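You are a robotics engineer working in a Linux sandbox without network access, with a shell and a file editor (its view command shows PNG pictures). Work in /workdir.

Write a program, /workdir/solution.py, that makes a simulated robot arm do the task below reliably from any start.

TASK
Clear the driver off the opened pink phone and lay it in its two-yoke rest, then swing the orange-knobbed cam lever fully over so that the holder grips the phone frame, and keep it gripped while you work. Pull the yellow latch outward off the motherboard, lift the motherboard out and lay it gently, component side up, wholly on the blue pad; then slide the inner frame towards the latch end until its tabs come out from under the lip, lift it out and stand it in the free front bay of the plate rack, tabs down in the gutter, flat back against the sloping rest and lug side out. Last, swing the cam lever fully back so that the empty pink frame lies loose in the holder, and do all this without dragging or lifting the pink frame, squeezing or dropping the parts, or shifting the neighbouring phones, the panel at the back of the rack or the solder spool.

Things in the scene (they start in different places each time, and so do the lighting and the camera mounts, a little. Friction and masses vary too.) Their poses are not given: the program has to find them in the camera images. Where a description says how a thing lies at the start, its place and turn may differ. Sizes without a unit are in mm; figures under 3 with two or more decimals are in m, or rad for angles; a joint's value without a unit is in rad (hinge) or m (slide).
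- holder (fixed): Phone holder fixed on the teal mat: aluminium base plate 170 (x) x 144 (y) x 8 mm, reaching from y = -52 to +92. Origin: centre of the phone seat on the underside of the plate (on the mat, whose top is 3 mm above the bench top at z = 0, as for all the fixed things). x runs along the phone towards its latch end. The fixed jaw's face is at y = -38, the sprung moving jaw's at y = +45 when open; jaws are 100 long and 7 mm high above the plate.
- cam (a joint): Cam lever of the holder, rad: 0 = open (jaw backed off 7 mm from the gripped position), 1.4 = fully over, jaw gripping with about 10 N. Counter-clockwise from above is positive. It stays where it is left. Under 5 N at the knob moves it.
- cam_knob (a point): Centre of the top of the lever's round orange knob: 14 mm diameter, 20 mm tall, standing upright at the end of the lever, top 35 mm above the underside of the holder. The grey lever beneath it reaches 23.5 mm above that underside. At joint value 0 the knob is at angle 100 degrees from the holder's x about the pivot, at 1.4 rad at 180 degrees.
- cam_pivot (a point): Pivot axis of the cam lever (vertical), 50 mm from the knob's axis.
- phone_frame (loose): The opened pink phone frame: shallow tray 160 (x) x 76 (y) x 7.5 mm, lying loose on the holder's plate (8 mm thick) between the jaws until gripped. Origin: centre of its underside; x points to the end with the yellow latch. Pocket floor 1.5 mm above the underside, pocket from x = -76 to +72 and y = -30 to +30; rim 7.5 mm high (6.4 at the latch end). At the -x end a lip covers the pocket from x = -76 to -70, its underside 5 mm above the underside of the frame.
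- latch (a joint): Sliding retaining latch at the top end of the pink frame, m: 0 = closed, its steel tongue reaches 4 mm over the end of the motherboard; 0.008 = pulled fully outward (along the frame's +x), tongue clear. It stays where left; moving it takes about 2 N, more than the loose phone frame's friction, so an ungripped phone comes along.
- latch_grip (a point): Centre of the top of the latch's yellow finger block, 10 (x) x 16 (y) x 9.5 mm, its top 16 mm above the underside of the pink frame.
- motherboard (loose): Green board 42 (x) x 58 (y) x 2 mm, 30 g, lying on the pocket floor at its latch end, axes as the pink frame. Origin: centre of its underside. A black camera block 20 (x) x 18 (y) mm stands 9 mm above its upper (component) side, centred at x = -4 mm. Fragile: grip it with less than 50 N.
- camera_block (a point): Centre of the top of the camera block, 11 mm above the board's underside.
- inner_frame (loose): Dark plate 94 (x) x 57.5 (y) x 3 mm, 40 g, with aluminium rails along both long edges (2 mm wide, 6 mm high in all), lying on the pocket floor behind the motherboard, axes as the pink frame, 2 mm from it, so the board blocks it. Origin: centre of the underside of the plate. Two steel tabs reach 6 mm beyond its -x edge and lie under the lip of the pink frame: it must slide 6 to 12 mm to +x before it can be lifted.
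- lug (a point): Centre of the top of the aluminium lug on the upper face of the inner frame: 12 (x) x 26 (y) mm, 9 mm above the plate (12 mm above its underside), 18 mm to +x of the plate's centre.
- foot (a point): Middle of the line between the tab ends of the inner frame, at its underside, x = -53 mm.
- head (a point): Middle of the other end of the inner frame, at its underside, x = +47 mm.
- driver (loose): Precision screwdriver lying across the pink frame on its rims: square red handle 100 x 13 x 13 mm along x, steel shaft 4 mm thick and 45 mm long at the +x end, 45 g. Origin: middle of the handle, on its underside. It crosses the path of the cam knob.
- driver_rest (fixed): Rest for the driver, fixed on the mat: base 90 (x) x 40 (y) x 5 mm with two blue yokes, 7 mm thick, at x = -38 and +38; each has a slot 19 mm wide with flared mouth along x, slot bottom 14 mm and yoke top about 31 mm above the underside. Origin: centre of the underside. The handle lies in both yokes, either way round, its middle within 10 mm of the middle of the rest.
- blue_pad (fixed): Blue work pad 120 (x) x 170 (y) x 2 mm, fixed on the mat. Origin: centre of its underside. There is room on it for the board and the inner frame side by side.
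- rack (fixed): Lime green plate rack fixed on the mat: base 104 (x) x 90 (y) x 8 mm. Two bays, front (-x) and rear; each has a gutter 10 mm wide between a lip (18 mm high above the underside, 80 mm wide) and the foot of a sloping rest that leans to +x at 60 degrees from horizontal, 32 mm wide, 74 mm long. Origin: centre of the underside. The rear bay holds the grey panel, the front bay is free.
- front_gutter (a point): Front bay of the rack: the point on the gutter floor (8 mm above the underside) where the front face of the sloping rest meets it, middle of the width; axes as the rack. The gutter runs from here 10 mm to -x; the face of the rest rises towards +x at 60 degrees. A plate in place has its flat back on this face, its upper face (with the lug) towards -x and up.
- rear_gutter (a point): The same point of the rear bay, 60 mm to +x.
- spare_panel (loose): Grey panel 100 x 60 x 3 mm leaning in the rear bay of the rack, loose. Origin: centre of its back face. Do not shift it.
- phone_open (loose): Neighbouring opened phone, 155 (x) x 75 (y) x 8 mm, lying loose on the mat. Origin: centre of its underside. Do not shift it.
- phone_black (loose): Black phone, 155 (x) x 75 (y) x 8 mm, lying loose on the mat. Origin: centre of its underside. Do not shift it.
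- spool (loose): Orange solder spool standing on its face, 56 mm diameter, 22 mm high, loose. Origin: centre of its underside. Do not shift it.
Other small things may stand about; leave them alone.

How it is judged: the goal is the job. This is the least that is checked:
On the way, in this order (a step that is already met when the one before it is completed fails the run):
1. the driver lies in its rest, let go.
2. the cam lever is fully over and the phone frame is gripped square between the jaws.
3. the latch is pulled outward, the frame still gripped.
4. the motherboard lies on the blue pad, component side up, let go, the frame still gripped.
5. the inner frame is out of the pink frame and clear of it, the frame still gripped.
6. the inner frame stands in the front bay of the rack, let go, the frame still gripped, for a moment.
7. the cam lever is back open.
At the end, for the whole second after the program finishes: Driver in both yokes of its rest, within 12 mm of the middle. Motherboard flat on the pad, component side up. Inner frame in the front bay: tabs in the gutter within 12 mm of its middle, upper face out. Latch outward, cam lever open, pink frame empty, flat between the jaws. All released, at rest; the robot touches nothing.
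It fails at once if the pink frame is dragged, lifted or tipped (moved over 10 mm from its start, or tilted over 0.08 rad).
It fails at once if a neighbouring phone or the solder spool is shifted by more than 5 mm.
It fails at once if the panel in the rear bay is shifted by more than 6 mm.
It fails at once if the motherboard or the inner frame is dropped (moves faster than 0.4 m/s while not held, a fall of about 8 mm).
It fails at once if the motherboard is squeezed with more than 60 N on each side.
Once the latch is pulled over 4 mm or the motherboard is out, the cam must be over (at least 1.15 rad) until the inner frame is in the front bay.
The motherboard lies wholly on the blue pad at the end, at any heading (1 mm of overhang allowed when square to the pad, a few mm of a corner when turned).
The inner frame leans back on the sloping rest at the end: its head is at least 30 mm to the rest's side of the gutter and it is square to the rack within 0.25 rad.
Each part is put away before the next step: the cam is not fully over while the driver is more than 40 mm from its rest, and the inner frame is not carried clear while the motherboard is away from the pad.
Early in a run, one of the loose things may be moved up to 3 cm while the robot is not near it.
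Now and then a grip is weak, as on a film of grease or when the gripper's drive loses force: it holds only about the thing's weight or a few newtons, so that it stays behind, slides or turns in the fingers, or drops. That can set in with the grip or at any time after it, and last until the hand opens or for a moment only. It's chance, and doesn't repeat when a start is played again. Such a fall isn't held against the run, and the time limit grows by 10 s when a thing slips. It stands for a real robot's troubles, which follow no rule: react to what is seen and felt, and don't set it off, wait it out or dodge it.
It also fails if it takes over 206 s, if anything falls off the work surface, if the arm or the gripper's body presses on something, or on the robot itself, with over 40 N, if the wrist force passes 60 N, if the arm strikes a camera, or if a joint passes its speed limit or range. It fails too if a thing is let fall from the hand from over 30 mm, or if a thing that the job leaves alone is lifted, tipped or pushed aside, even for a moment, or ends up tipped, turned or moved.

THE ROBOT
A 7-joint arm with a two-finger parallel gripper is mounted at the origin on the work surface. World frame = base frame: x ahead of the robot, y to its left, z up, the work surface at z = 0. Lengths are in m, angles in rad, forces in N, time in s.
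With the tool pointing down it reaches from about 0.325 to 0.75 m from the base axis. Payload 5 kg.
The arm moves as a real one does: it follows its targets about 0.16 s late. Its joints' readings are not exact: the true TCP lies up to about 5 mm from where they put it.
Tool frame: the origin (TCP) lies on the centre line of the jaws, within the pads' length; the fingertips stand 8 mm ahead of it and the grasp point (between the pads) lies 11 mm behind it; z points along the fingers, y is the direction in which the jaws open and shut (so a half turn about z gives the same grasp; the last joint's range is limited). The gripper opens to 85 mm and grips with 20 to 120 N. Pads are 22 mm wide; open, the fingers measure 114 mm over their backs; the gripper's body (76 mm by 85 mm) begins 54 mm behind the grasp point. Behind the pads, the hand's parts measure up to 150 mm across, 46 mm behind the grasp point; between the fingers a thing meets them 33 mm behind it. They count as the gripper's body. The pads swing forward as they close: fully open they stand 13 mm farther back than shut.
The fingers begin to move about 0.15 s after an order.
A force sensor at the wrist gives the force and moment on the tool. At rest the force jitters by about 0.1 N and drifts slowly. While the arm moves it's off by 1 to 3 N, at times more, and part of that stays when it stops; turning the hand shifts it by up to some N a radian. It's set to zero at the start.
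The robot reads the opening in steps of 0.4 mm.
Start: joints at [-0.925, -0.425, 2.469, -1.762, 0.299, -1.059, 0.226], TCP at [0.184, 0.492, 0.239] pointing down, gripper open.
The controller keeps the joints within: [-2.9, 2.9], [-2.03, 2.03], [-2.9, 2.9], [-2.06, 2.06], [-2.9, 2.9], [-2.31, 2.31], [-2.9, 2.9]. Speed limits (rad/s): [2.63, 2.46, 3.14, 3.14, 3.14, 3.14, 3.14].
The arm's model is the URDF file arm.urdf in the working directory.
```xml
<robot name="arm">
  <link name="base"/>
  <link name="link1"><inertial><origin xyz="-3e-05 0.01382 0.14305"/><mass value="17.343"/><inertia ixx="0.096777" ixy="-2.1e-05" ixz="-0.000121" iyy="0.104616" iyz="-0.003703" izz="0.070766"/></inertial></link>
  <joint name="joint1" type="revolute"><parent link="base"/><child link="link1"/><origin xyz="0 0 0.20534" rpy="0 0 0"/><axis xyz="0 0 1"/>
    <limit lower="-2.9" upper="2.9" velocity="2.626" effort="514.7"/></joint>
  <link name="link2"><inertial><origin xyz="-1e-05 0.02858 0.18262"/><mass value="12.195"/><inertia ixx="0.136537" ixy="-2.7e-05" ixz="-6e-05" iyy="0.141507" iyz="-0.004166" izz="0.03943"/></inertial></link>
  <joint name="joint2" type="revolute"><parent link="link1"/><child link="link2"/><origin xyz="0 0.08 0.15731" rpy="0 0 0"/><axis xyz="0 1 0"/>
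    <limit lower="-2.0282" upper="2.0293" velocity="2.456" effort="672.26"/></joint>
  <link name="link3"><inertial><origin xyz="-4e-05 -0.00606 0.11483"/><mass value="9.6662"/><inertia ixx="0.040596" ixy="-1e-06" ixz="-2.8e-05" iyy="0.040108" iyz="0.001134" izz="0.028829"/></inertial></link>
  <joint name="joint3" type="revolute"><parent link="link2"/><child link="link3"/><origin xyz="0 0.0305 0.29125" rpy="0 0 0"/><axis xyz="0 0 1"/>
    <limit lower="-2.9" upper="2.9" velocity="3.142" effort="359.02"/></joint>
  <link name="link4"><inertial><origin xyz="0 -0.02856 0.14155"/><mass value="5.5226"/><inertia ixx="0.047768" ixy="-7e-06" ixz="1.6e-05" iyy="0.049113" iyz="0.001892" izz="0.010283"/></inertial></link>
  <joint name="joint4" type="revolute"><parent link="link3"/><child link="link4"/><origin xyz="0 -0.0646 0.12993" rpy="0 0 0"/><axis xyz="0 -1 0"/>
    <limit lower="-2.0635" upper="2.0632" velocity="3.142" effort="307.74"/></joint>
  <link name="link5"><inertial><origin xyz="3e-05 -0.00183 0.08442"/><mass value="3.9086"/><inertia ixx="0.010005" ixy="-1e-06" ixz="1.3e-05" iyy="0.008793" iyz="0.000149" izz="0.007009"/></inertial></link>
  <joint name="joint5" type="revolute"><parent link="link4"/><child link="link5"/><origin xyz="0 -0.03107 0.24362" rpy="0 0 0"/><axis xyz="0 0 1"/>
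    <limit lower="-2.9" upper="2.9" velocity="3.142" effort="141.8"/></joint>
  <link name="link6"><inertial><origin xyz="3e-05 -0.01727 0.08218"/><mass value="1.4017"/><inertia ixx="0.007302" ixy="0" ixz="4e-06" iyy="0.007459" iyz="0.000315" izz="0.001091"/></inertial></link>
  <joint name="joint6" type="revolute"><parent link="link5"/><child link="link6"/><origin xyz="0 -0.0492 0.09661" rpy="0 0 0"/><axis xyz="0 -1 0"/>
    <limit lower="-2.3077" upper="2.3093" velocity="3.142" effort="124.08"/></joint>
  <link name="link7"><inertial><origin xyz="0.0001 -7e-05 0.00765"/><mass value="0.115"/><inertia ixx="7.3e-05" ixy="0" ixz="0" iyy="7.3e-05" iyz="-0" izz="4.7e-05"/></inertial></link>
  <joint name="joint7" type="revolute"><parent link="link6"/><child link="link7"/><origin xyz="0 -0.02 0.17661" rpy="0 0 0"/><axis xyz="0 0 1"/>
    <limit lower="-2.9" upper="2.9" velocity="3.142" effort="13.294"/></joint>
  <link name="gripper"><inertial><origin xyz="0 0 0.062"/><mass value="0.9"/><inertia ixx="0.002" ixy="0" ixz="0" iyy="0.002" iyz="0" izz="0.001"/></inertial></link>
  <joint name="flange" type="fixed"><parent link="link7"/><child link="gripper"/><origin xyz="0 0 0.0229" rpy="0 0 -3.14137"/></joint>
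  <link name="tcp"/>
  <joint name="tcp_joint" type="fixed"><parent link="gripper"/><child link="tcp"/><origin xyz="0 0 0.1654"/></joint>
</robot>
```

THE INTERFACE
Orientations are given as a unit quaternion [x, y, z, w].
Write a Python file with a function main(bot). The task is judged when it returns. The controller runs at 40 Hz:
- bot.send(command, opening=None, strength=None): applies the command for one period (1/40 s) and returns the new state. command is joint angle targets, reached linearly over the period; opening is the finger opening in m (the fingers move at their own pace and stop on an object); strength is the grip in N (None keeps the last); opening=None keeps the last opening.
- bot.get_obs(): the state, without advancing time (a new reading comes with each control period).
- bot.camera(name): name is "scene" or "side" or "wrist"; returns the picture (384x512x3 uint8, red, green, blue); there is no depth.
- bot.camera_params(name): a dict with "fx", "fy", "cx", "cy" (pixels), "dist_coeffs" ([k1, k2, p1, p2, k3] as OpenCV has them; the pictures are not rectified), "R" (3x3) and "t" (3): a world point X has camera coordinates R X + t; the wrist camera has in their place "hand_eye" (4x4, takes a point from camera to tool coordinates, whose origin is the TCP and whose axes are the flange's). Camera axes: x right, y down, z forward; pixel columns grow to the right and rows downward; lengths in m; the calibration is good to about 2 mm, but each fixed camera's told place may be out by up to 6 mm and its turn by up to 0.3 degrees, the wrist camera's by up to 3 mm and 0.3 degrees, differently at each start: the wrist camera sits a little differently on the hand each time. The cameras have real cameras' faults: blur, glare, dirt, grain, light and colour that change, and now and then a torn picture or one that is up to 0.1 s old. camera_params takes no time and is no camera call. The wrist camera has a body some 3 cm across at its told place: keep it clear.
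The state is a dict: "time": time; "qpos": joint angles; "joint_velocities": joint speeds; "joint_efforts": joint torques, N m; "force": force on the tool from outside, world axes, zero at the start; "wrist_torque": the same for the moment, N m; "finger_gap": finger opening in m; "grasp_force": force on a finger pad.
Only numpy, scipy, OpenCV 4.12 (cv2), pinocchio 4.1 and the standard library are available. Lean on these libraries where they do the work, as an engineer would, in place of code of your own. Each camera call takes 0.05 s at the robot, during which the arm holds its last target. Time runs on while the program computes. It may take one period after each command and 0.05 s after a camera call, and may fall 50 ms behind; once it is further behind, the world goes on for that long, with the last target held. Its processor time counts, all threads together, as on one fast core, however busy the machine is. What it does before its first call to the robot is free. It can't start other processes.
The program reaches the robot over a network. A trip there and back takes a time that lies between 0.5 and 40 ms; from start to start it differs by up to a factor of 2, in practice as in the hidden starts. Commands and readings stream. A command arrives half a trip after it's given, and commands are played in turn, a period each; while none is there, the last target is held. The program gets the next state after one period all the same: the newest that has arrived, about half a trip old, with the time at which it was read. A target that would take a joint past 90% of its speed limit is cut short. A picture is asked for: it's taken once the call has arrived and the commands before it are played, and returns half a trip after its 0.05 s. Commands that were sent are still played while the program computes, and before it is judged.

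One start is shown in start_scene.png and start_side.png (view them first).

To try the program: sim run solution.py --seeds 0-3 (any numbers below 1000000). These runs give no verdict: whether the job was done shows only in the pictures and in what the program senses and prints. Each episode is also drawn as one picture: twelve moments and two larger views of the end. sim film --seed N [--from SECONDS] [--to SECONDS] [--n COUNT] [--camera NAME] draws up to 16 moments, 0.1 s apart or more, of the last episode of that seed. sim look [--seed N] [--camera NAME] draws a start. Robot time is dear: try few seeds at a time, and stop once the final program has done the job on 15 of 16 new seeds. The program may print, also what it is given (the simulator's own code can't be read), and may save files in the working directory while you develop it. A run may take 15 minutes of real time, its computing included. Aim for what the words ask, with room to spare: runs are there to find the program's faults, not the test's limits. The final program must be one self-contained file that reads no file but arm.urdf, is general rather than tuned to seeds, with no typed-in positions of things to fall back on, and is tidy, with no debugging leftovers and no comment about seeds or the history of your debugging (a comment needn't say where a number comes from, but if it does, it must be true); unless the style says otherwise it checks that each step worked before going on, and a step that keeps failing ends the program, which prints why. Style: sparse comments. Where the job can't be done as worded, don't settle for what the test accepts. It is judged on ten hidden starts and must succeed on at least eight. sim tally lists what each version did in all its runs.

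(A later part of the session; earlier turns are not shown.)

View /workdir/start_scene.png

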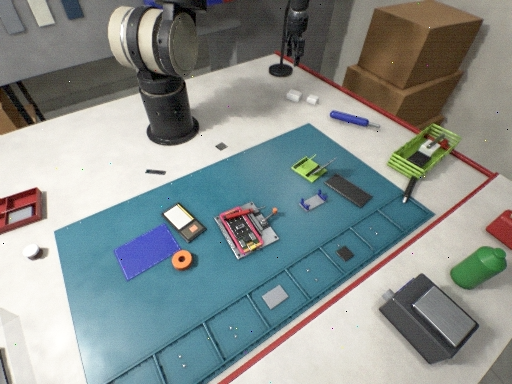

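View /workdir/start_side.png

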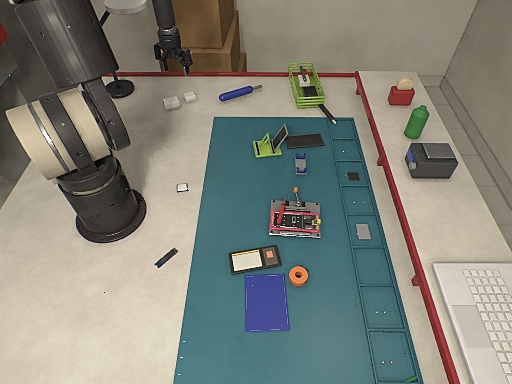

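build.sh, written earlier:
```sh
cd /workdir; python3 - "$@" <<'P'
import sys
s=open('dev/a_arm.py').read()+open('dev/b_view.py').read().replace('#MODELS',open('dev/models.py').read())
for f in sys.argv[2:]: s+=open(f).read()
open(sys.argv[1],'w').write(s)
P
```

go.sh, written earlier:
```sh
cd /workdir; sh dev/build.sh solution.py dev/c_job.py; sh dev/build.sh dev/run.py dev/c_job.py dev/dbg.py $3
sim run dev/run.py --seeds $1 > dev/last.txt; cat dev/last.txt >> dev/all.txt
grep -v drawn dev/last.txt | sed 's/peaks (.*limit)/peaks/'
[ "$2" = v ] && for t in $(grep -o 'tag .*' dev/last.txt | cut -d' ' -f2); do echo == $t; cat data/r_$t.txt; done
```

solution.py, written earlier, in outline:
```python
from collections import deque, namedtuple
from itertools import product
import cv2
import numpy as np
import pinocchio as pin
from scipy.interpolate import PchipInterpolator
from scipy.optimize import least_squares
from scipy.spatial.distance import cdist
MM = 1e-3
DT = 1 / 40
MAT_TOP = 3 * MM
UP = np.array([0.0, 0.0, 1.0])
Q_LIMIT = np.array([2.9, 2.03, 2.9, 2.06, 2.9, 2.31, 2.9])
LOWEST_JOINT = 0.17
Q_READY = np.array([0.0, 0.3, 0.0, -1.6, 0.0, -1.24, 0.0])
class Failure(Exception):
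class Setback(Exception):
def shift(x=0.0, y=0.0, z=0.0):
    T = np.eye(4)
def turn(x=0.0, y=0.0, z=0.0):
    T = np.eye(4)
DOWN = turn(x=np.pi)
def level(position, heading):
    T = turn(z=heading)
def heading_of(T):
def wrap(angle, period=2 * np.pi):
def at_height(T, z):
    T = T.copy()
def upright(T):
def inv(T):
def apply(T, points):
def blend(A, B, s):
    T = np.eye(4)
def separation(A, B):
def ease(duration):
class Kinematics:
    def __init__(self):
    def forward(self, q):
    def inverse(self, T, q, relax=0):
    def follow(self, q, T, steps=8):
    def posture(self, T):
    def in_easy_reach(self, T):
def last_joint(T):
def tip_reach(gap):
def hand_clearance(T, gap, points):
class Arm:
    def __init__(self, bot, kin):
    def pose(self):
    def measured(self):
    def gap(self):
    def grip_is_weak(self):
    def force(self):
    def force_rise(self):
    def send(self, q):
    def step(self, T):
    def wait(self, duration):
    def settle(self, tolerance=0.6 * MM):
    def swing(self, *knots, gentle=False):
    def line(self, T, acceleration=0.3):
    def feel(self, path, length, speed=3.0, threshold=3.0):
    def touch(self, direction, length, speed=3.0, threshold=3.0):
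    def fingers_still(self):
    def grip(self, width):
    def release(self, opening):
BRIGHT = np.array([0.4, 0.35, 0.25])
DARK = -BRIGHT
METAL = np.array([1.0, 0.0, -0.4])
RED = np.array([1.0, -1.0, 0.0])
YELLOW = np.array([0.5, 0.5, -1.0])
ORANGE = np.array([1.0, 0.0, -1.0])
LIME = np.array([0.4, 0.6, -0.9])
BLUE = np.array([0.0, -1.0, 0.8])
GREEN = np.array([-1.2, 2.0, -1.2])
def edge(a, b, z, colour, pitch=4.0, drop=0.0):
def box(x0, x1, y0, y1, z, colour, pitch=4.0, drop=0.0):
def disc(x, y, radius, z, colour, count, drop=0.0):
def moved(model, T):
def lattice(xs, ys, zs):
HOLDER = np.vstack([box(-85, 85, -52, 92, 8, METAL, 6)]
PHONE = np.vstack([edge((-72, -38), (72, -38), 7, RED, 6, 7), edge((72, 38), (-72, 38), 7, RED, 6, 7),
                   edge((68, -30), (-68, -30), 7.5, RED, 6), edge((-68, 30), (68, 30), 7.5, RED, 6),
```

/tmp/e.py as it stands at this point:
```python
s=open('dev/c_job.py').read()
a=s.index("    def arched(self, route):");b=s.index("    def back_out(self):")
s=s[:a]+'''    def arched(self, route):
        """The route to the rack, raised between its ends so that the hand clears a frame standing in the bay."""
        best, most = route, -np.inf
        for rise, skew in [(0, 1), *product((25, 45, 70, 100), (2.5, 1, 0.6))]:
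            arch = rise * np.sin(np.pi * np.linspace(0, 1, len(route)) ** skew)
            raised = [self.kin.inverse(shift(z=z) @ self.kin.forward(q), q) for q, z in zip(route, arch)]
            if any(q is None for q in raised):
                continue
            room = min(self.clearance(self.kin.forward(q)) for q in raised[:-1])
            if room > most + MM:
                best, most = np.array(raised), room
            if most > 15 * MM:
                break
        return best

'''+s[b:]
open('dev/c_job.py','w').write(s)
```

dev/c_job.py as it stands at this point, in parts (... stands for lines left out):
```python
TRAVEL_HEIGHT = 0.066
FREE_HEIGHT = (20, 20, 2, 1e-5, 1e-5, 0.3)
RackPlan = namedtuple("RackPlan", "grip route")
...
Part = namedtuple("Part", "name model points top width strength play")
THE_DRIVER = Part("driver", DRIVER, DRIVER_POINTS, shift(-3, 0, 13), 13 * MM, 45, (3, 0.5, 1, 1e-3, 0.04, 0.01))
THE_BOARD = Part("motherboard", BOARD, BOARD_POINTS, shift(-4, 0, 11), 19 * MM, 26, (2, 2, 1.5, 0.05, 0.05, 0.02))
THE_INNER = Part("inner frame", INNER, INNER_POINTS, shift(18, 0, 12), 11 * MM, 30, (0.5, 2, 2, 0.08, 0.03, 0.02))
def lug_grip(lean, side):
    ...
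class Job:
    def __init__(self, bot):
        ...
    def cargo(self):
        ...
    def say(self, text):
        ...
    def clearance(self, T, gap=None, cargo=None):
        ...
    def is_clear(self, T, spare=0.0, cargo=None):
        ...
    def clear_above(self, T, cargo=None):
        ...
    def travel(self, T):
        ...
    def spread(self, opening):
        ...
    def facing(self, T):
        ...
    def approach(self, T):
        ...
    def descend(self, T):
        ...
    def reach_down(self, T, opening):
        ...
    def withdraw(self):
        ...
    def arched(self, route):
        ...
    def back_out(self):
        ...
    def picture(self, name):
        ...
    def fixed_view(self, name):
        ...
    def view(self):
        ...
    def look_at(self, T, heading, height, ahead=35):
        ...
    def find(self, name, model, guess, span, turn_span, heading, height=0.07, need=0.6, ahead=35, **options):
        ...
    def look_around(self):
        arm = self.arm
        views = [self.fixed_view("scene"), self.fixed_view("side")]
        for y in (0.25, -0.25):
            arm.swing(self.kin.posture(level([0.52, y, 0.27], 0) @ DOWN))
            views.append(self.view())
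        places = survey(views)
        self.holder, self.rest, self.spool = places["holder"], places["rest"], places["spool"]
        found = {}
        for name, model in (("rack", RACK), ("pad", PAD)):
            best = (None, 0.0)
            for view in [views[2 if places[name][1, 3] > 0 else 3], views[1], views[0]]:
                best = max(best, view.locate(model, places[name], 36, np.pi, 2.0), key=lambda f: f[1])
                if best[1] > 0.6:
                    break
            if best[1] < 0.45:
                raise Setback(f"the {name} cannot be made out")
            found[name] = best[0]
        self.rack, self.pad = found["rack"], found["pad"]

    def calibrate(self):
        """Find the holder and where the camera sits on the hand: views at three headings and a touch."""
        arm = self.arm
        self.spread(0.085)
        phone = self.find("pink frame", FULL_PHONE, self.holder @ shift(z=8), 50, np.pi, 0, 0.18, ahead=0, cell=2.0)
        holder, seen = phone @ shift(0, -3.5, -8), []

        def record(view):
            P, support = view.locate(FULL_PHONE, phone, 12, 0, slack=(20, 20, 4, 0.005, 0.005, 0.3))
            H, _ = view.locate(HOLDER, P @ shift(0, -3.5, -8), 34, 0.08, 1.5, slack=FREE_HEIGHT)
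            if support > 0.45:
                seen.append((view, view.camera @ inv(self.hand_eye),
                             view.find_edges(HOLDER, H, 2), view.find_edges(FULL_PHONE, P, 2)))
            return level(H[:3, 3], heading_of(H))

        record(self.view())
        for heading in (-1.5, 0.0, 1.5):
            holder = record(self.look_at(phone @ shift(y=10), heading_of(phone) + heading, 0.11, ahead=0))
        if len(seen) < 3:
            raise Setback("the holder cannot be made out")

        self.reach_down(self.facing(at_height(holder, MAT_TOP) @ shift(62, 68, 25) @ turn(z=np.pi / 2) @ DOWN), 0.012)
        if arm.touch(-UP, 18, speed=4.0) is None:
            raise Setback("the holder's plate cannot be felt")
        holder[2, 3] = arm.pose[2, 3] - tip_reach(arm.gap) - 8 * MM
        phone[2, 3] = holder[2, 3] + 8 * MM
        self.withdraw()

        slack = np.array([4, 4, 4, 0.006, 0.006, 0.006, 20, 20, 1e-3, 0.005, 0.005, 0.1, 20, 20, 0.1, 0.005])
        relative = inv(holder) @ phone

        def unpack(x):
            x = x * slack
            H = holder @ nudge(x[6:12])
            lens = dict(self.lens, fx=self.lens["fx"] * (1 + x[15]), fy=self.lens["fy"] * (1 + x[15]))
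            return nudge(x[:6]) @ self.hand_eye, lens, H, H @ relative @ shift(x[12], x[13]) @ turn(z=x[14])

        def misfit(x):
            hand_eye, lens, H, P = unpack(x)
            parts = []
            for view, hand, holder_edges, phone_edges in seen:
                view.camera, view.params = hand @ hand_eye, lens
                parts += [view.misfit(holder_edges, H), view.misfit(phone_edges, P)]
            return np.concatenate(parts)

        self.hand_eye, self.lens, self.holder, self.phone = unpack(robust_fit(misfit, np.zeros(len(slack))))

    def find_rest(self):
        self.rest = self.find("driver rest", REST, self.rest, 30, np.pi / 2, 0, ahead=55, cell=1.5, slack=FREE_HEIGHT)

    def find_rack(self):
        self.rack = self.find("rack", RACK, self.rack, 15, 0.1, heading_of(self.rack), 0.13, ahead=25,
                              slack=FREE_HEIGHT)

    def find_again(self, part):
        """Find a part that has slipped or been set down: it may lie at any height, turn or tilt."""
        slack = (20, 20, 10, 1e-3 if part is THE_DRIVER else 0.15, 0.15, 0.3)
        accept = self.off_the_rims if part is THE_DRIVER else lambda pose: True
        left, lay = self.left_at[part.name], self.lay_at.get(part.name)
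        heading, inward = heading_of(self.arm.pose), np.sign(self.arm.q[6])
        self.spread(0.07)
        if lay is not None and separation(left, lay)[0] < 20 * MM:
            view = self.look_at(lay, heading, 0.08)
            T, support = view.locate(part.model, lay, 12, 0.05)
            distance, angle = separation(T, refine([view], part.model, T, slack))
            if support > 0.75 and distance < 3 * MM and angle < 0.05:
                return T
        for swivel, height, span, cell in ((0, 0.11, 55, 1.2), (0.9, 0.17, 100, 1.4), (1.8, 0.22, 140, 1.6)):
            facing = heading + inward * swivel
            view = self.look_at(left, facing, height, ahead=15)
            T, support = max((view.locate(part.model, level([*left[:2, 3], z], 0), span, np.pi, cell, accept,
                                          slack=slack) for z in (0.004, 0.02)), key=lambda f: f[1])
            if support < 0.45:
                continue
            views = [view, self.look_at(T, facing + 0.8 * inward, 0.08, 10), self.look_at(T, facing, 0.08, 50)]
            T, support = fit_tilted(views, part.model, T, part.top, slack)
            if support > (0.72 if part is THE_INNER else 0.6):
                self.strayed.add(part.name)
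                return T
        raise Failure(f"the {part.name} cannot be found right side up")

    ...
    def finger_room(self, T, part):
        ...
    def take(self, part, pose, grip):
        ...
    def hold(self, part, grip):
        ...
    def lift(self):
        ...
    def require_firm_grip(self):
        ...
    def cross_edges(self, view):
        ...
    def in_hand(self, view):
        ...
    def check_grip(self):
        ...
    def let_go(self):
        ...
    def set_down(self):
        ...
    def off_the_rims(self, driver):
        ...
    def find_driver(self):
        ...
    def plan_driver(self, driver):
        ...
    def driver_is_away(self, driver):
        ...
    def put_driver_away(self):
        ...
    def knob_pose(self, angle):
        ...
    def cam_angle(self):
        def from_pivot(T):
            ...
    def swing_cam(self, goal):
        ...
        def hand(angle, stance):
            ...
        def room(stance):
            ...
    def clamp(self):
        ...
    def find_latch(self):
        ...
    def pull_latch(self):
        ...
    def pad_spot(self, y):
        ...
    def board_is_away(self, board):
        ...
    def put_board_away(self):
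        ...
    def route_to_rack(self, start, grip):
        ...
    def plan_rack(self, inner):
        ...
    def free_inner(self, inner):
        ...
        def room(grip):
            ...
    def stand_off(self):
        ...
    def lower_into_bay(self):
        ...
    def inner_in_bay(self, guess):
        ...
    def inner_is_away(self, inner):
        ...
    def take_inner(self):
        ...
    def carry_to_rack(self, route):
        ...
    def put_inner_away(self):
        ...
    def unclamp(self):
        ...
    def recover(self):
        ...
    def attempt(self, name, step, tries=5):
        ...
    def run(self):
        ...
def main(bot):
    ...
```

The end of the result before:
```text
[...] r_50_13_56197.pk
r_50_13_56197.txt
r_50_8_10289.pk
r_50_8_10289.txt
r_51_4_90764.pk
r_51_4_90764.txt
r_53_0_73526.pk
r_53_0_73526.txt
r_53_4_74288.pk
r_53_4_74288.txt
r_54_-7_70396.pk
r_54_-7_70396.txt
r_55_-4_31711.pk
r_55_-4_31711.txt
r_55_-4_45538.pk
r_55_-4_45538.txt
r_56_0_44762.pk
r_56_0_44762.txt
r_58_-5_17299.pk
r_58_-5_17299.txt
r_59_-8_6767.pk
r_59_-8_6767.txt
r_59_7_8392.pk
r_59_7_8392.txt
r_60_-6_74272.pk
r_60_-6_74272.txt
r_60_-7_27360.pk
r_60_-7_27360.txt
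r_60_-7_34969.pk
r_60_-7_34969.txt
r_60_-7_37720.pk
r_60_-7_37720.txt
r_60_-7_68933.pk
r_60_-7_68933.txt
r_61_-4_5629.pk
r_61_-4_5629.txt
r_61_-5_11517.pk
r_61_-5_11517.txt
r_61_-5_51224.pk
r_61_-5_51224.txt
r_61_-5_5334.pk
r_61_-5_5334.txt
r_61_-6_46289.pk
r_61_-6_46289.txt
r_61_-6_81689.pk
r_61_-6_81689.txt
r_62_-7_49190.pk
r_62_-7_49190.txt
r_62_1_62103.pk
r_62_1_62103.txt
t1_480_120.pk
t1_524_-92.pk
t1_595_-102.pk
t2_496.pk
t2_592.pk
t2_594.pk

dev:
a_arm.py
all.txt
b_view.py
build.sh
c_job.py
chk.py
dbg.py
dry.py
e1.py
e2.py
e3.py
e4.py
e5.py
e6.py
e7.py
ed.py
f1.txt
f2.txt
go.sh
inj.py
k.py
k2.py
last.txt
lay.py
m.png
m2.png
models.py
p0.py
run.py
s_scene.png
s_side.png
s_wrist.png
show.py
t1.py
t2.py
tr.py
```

```bash
cd /workdir && cat dev/dbg.py dev/build.sh; cat dev/tr.py | head -40; sim film --seed 210 --from 0 --to 8 --n 16 --camera wrist;  sim film --seed 210 --from 80 --to 88 --n 16 --camera wrist
```

```text


import pickle,traceback,time
np.set_printoptions(precision=2,suppress=True,linewidth=170)
_main=main
def main(bot):
    log=[];views=[];out=[];jobs=[]
    names={id(v):k for k,v in globals().items() if k.isupper()}
    def P(*a): out.append(f"{bot.get_obs()['time']:6.1f} "+" ".join(str(x) for x in a))
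    def six(T): return np.r_[T[:3,3]*1e3,pin.log3(T[:3,:3])*57.3]
    def wrapm(C,n,post):
        f=getattr(C,n)
        def g(self,*a,**k):
            r=f(self,*a,**k);post(self,r,*a,**k);return r
        setattr(C,n,g)
    wrapm(Job,'__init__',lambda s,r,*a:jobs.append(s))
    s0=Arm.send
    def send(s,q):
        try: s0(s,q)
        finally: log.append((q,dict(s.state),s.opening,s.strength))
    Arm.send=send
    def vw(s,r,*a): r.fits=[];views.append((s.arm.state['time'],r))
    wrapm(Job,'view',vw);wrapm(Job,'fixed_view',vw)
    def loc(s,r,m,T,*a,**k): P(' v',len(views)-1,'locate',names.get(id(m)),six(inv(T)@r[0]),round(r[1],2));getattr(s,'fits',[]).append((m,r[0]))
    wrapm(View,'locate',loc)
    def ih(s,r,v):
        if r is None: P(' v',len(views)-1,'in_hand None');return
        T=v.camera@inv(s.hand_eye)@inv(r);m=s.part.model;P(' v',len(views)-1,'in_hand',six(s.grip@inv(r)),round(v.support(m,T),2));v.fits.append((m,T))
    wrapm(Job,'in_hand',ih)
    wrapm(Job,'cross_edges',lambda s,r,v:P(' v',len(views)-1,'cross',np.isfinite(r).sum(),(np.abs(r-s.held_edges)<2.5).sum() if s.held_edges is not None and len(r)==len(s.held_edges) else '',round(s.arm.state['grasp_force'])))
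    def pk(n):
        F=np.array([l[1]['force'] for l in log[-n:]]);return np.linalg.norm(F-F[0],axis=1).max().round(1)
    wrapm(Arm,'feel',lambda s,r,p,l,*a,**k:P('   feel',r and round(r,2),'of',round(l,1),'peak',pk(25)))
    wrapm(Arm,'grip',lambda s,r,*a,**k:P('   grip',round(s.gap*1e3,1),round(s.state['grasp_force'],1),s.force_rise(),pk(25)))
    wrapm(Job,'say',lambda s,r,t:P(t))
    wrapm(Job,'calibrate',lambda s,r:P('cal',six(s.hand_eye@inv(bot.camera_params('wrist')['hand_eye'])),round(s.lens['fx'],1),six(s.holder),'rack',six(s.rack)))
    wrapm(Job,'plan_rack',lambda s,r,*a,**k:P('plan',r and (six(r.grip),r.route[-1])))
    try:_main(bot)
    except BaseException: print(traceback.format_exc())
    tag=f"{int(jobs[0].holder[0,3]*100)}_{int(jobs[0].holder[1,3]*100)}_{int(time.time()*1000)%100000}";print("tag",tag,"weak",sorted({int(l[1]['time']) for i,l in enumerate(log) if i>30 and all(m[2]==0 for m in log[i-16:i+1]) and l[1]['grasp_force']<.5*min(l[3],log[i-4][3])}))
    open(f"/workdir/data/r_{tag}.txt","w").write("\n".join(out)+"\n")
    pickle.dump((log,[(t,v.image.astype(np.uint8),v.params,v.camera,v.usable,v.fits) for t,v in views]),open(f"/workdir/data/r_{tag}.pk","wb"))
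cd /workdir; python3 - "$@" <<'P'
import sys
s=open('dev/a_arm.py').read()+open('dev/b_view.py').read().replace('#MODELS',open('dev/models.py').read())
for f in sys.argv[2:]: s+=open(f).read()
open(sys.argv[1],'w').write(s)
P
import sys,glob;sys.path.append('dev')
from show import *
load(globals())
np.set_printoptions(precision=2,suppress=True,linewidth=170)
log,views=pickle.load(open(glob.glob(f'data/r_*{sys.argv[1]}.pk')[0],'rb'));kin=Kinematics()
if sys.argv[2]=='v':
    o=[]
    for i in (map(int,sys.argv[3:]) if sys.argv[3:] else range(len(views))):
        t,im,p,c,u,f=views[i];v=View(im,p,c,u);v.image=im.astype(np.float32);x=over(v,f,1.25 if sys.argv[3:] else .75);cv2.putText(x,f"{i} {t:.1f}",(5,20),0,.6,(255,0,0),2);o.append(x)
    sheet(o,3 if sys.argv[3:] else 5)
else:
    a,b=map(float,sys.argv[2:4]);n=int(sys.argv[4]) if sys.argv[4:] else 1
    for q,s,op,st in [l for l in log if a<=l[1]['time']<=b][::n]:
        M=kin.forward(s['qpos'])[:3,3]*1e3
        print(f"{s['time']:.2f}",M,kin.forward(q)[:3,3]*1e3-M,s['force'],round(s['finger_gap']*1e3,1),round(s['grasp_force'],1))
picture: /workdir/pics/part_36_210.png
picture: /workdir/pics/part_37_210.png
```

View /workdir/pics/part_36_210.png

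View /workdir/pics/part_37_210.png

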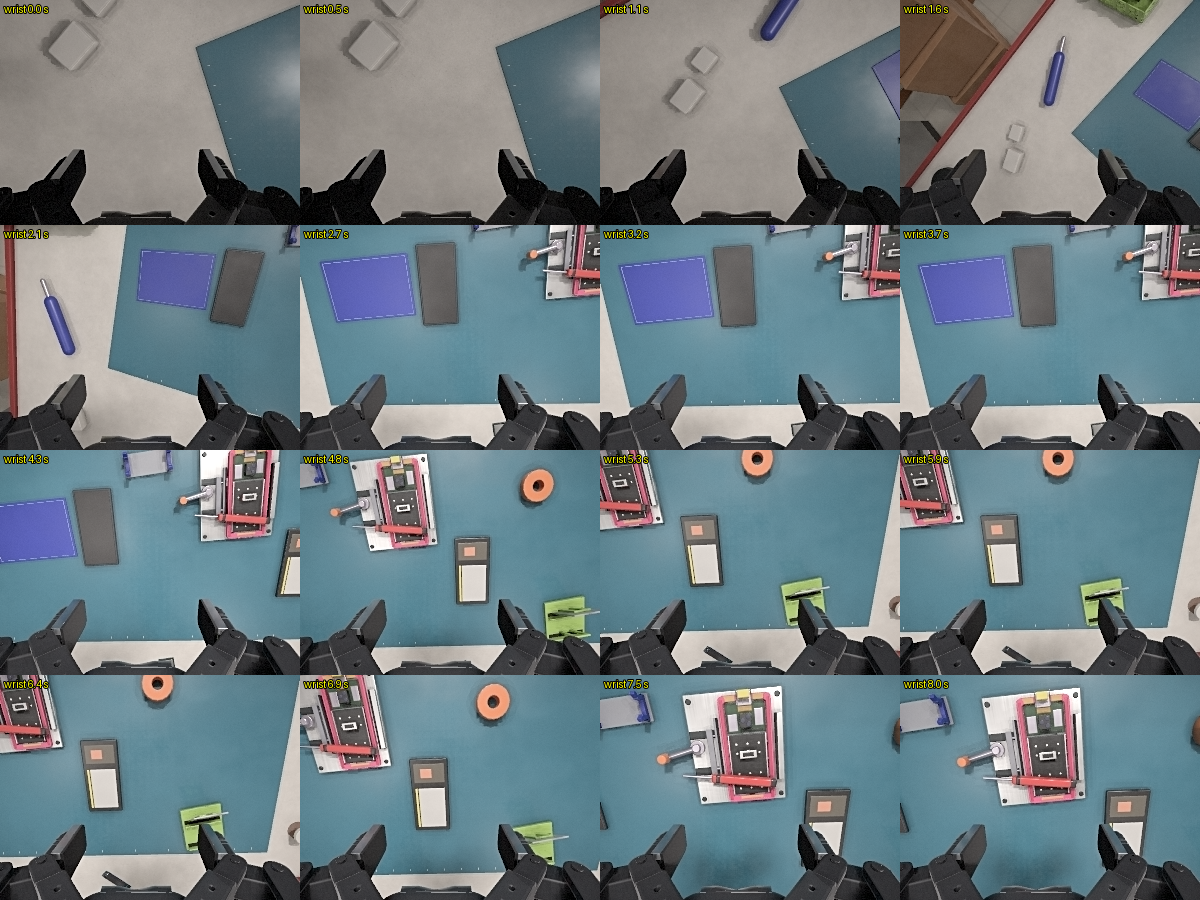

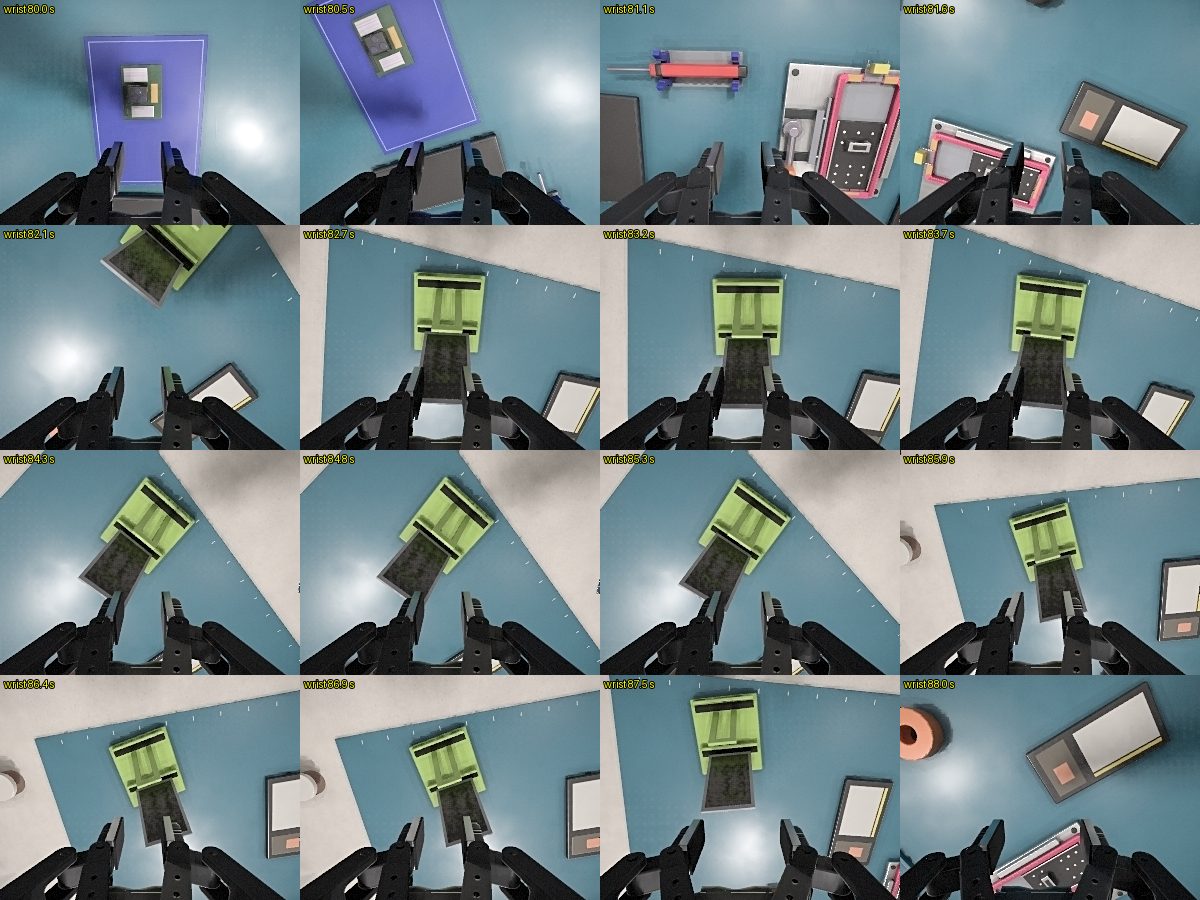

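```bash
cd /workdir && cat > dev/e8.py <<'E'
import sys,glob,pickle,time;sys.path.insert(0,'.')
from solution import *
for f in sorted(glob.glob('data/r_*.pk')):
    log,views=pickle.load(open(f,'rb'));o=[]
    L=[(t,View(im,p,c,u),T) for t,im,p,c,u,fs in views for m,T in fs if m.shape==RACK.shape and np.allclose(m,RACK)]
    for t,v,T in L:
        if v.camera[2,2]>-.9: continue
        t0=time.process_time();P,s=v.locate(RACK,level(T[:3,3],0),30,np.pi,1.5,slack=FREE_HEIGHT);dt=time.process_time()-t0
        o.append(f"t{t:.0f} z{v.camera[2,3]:.2f} h{heading_of(P):+.2f} {s:.2f} ["+' '.join(f"{v.locate(RACK,P@turn(z=a),15,0.05,slack=FREE_HEIGHT)[1]:.2f}" for a in(np.pi,1.57,-1.57))+f"] {dt:.1f}s")
    print(f[7:-3].ljust(12),' | '.join(o))
E
python3 dev/e8.py
```

```text
48_8_77588   t3 z0.40 h+0.18 0.95 [0.71 0.45 0.45] 0.2s | t97 z0.27 h+0.17 0.99 [0.78 0.49 0.47] 0.2s
49_-2_78918  t4 z0.40 h+0.05 0.99 [0.71 0.50 0.54] 0.2s | t81 z0.27 h+0.04 0.99 [0.75 0.39 0.45] 0.2s
50_11_54362  t4 z0.40 h-0.05 0.97 [0.60 0.52 0.54] 0.2s | t81 z0.27 h-0.05 0.99 [0.51 0.44 0.43] 0.2s
50_13_56197  t3 z0.40 h-0.03 0.97 [0.82 0.52 0.52] 0.2s | t103 z0.27 h-0.03 0.99 [0.77 0.43 0.43] 0.2s
50_8_10289   t6 z0.40 h-0.14 1.00 [0.61 0.45 0.44] 0.1s | t83 z0.27 h-0.13 0.99 [0.77 0.37 0.43] 0.1s
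51_4_90764   t6 z0.40 h-0.07 1.00 [0.85 0.53 0.53] 0.1s | t79 z0.27 h-0.07 1.00 [0.61 0.48 0.42] 0.1s
53_0_73526   t6 z0.40 h-0.16 1.00 [0.71 0.42 0.50] 0.1s | t81 z0.27 h-0.16 1.00 [0.77 0.41 0.44] 0.1s
53_4_74288   t4 z0.40 h-0.12 0.99 [0.71 0.46 0.37] 0.1s | t93 z0.27 h-0.12 0.99 [0.64 0.40 0.43] 0.1s
54_-7_70396  t3 z0.40 h+0.17 0.96 [0.73 0.47 0.51] 0.1s | t95 z0.27 h+0.17 0.99 [0.76 0.39 0.45] 0.1s
55_-4_31711  t3 z0.40 h-0.01 0.94 [0.70 0.47 0.43] 0.1s | t111 z0.27 h-0.02 1.00 [0.76 0.43 0.42] 0.1s
55_-4_45538  t3 z0.40 h-0.01 0.94 [0.70 0.47 0.43] 0.1s | t107 z0.27 h-0.02 1.00 [0.77 0.43 0.42] 0.1s
56_0_44762   t6 z0.40 h+0.00 0.98 [0.66 0.52 0.40] 0.2s | t80 z0.27 h-0.00 0.99 [0.76 0.41 0.39] 0.2s
58_-5_17299  t4 z0.40 h+0.22 0.88 [0.44 0.45 0.40] 0.2s
59_-8_6767   t6 z0.40 h+0.20 1.00 [0.71 0.45 0.49] 0.1s | t79 z0.27 h+0.19 0.99 [0.76 0.44 0.45] 0.2s
59_7_8392    t3 z0.40 h+0.19 0.99 [0.63 0.53 0.52] 0.2s | t83 z0.27 h+0.18 0.99 [0.77 0.44 0.46] 0.2s
60_-6_74272  t6 z0.40 h-0.13 1.00 [0.68 0.52 0.54] 0.1s | t124 z0.27 h-0.14 0.99 [0.56 0.39 0.40] 0.1s
60_-7_27360  t3 z0.40 h+0.22 0.87 [0.44 0.46 0.37] 0.2s | t97 z0.27 h+0.21 0.95 [0.44 0.43 0.35] 0.2s
60_-7_34969  t4 z0.40 h+0.22 0.88 [0.44 0.45 0.40] 0.1s
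60_-7_37720  t3 z0.40 h+0.22 0.87 [0.44 0.46 0.37] 0.1s
60_-7_68933  t3 z0.40 h+0.22 0.87 [0.44 0.47 0.36] 0.2s
61_-4_5629   t3 z0.40 h+0.01 1.00 [0.71 0.41 0.44] 0.2s | t82 z0.27 h+0.00 0.99 [0.76 0.40 0.41] 0.2s
61_-5_11517  t6 z0.40 h-0.14 1.00 [0.71 0.45 0.47] 0.2s | t96 z0.27 h-0.14 0.99 [0.73 0.52 0.45] 0.2s
61_-5_51224  t6 z0.40 h-0.14 1.00 [0.71 0.45 0.47] 0.2s
61_-5_5334   t6 z0.40 h-0.14 1.00 [0.71 0.45 0.47] 0.2s | t95 z0.27 h-0.14 0.99 [0.68 0.53 0.46] 0.2s
61_-6_46289  t6 z0.40 h-0.11 0.96 [0.75 0.42 0.48] 0.1s | t88 z0.27 h-0.11 0.99 [0.75 0.40 0.39] 0.2s
61_-6_81689  t6 z0.40 h-0.11 0.95 [0.75 0.41 0.47] 0.2s
62_-7_49190  t3 z0.40 h+0.13 0.98 [0.78 0.51 0.49] 0.2s | t129 z0.27 h+0.12 0.99 [0.74 0.39 0.38] 0.2s
62_1_62103   t3 z0.40 h-0.02 0.99 [0.61 0.50 0.49] 0.2s | t83 z0.27 h-0.02 0.98 [0.73 0.37 0.33] 0.2s
```

```bash
cd /workdir && cat > /tmp/e.py <<'E'
s=open('dev/c_job.py').read()
a=s.index('        self.holder, self.rest, self.spool = places["holder"]');b=s.index("    def calibrate(self):")
s=s[:a]+'''        self.holder, self.rest, self.spool = places["holder"], places["rest"], places["spool"]
        self.rack, self.pad = places["rack"], places["pad"]
        self.find_rack(0.17)
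        self.pad = self.find("pad", PAD, self.pad, 45, np.pi / 2, 0, 0.18, need=0.8, ahead=25, cell=2.0)

'''+s[b:]
a=s.index("    def find_rack(self):");b=s.index("    def find_again(self")
s=s[:a]+'''    def find_rack(self, height=0.13):
        """Its base looks much the same back to front, so one way round must clearly beat the other."""
        guess, found = at_height(self.rack, MAT_TOP), []
        for swivel in (0, 0.7, -0.6):
            view = self.look_at(guess, heading_of(guess) + swivel, height, 25)
            rough, _ = view.locate(RACK, guess, 40, np.pi, 1.5)
            fits = [view.locate(RACK, rough @ turn(z=a), 15, 0.05, slack=FREE_HEIGHT) for a in (0, np.pi)]
            (_, rival), (rack, support) = sorted(fits, key=lambda f: f[1])
            if support > max(0.55, 1.1 * rival):
                found.append((rack, support))
                if support > 0.85:
                    break
        if not found:
            raise Setback("the rack cannot be made out")
        self.rack = max(found, key=lambda f: f[1])[0]

'''+s[b:]
open('dev/c_job.py','w').write(s)
E
python3 /tmp/e.py && sh dev/go.sh 210 v | cut -c1-150 | grep -v -e cross -e grip
```

```text
seed 210: ran (127.78 s, 2.05 s of it while the program computed)
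  peaks: {'wrist_N': 14.55, 'joint_speed': 0.59}
  printed:
      42.5 s  driver in its rest, 0.3 mm from the middle
      55.6 s  cam at 1.43 rad
      68.2 s  latch pulled from -0.5 to 7.9 mm
      84.4 s  motherboard on the pad, 26 mm inside its edge
     111.1 s  inner frame in the front bay, 1.5 mm from the middle, 0.02 rad off square
     126.1 s  cam at -0.03 rad
     126.1 s  done
    tag 64_-2_40085 weak []
1 run
== 64_-2_40085
   7.8  v 4 locate RACK [-9.4  -8.67 -0.   -0.   -0.   11.72] 0.99
   7.9  v 4 locate RACK [-0.71  0.05 -2.59  0.   -0.   -0.04] 0.99
   8.0  v 4 locate RACK [-0.04 -0.05 -2.44  0.   -0.   -0.1 ] 0.48
  10.6  v 5 locate PAD [ 0.25 -2.61  0.    0.   -0.    5.76] 1.0
  13.0  v 6 locate FULL_PHONE [37.72 -6.11 -0.   -0.   -0.    5.53] 0.91
  13.3  v 7 locate FULL_PHONE [-0.26 -0.1  -2.09 -0.05 -0.04  0.03] 0.9
  13.4  v 7 locate HOLDER [ 2.39  0.03 -1.7  -0.    0.    0.13] 0.98
  15.5  v 8 locate FULL_PHONE [ 0.53  2.94 -2.19 -0.08 -0.11 -0.13] 0.86
  15.6  v 8 locate HOLDER [ 2.41  0.03 -1.12 -0.    0.    0.19] 0.93
  17.6  v 9 locate FULL_PHONE [-0.52 -0.93 -1.67 -0.12 -0.11  0.02] 0.89
  17.7  v 9 locate HOLDER [ 2.14 -0.19 -1.35 -0.    0.    0.14] 0.87
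  19.7  v 10 locate FULL_PHONE [ 3.06 -2.37 -2.12 -0.17  0.06  0.06] 0.83
  19.8  v 10 locate HOLDER [ 2.35 -0.7   0.06 -0.   -0.   -0.07] 0.89
  25.0    feel 9.05 of 18 peak 16.6
  25.8 cal [ 3.38 -1.4  -2.33 -0.11 -0.34  0.67] 346.8 [641.38 -25.15   3.    -0.45   0.26   4.98] rack [ 372.89 -375.77    0.41    0.     -0.     11.
  28.2  v 11 locate REST [ -0.59  -0.26   0.9    0.    -0.   -82.41] 0.81
  30.7  v 12 locate DRIVER [ 1.34 12.39 -0.   -0.   -0.   -9.38] 1.0
  40.5    feel 4.29 of 7 peak 9.2
  42.9  v 16 locate DRIVER [ -0.25   0.1   -0.58   0.08   0.   179.96] 1.0
  42.9 driver in its rest, 0.3 mm from the middle
  45.8  v 17 locate KNOB [11.49 31.67 -0.    0.   -0.   -0.  ] 1.0
  52.9    feel 4.3 of 6.5 peak 5.9
  55.8  v 18 locate KNOB [ 12.94 -33.2   -0.    -0.    -0.    -0.  ] 1.0
  55.8 cam at 1.43 rad
  57.5  v 19 locate FULL_PHONE [ 0.15 -3.56  0.   -0.   -0.    0.08] 0.93
  59.0  v 20 locate LATCH [-4.52 -0.49 -0.    0.    0.   -0.  ] 1.0
  63.1    feel None of 7 peak 4.4
  65.7    feel 1.18 of 2.8 peak 15.2
  68.3  v 21 locate LATCH [ 3.94 -0.37 -0.   -0.    0.    0.  ] 1.0
  68.3 latch pulled from -0.5 to 7.9 mm
  70.5  v 22 locate BOARD [-0.63  0.17  0.   -0.    0.    0.18] 0.87
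  82.2    feel 4.86 of 10 peak 5.4
  84.5  v 26 locate BOARD [-0.69 -0.04 -0.    0.    0.   -0.45] 0.97
  84.5 motherboard on the pad, 26 mm inside its edge
  87.3  v 27 locate RACK [ 2.65  0.68 -0.   -0.   -0.   -0.72] 0.99
  87.3  v 27 locate RACK [-0.04 -0.   -0.01 -0.   -0.    0.04] 0.99
  87.3  v 27 locate RACK [18.41 -0.02 -0.58 -0.    0.   -0.04] 0.76
  87.5 plan (array([  18.  ,    0.  ,   12.6 ,  127.29, -127.29,   -0.  ]), array([-1.58,  0.85,  0.21, -1.79,  1.14, -1.03, -0.95]))
  91.4  v 28 locate INNER [ 0.41 -0.13 -0.    0.   -0.    0.08] 1.0
 102.9  v 32 locate RACK [ 1.83  1.46 -2.14  0.   -0.    0.2 ] 0.59
 106.2    feel 2.28 of 10 peak 5.8
 109.6    feel 6.68 of 14 peak 5.1
 111.2  v 34 locate INNER [ 0.28  1.42 -1.5   1.18 -0.56 -0.37] 1.0
 111.3  v 34 locate INNER [ 1.75  1.19  2.27  1.21 -0.44 -0.32] 1.0
 111.3 inner frame in the front bay, 1.5 mm from the middle, 0.02 rad off square
 116.8  v 35 locate KNOB [ 12.8  -33.27  -0.    -0.     0.    -0.  ] 1.0
 123.5    feel 3.76 of 6.5 peak 6.6
 126.3  v 36 locate KNOB [12.84 33.28 -0.    0.   -0.   -0.  ] 0.96
 126.3 cam at -0.03 rad
 126.3 done
```

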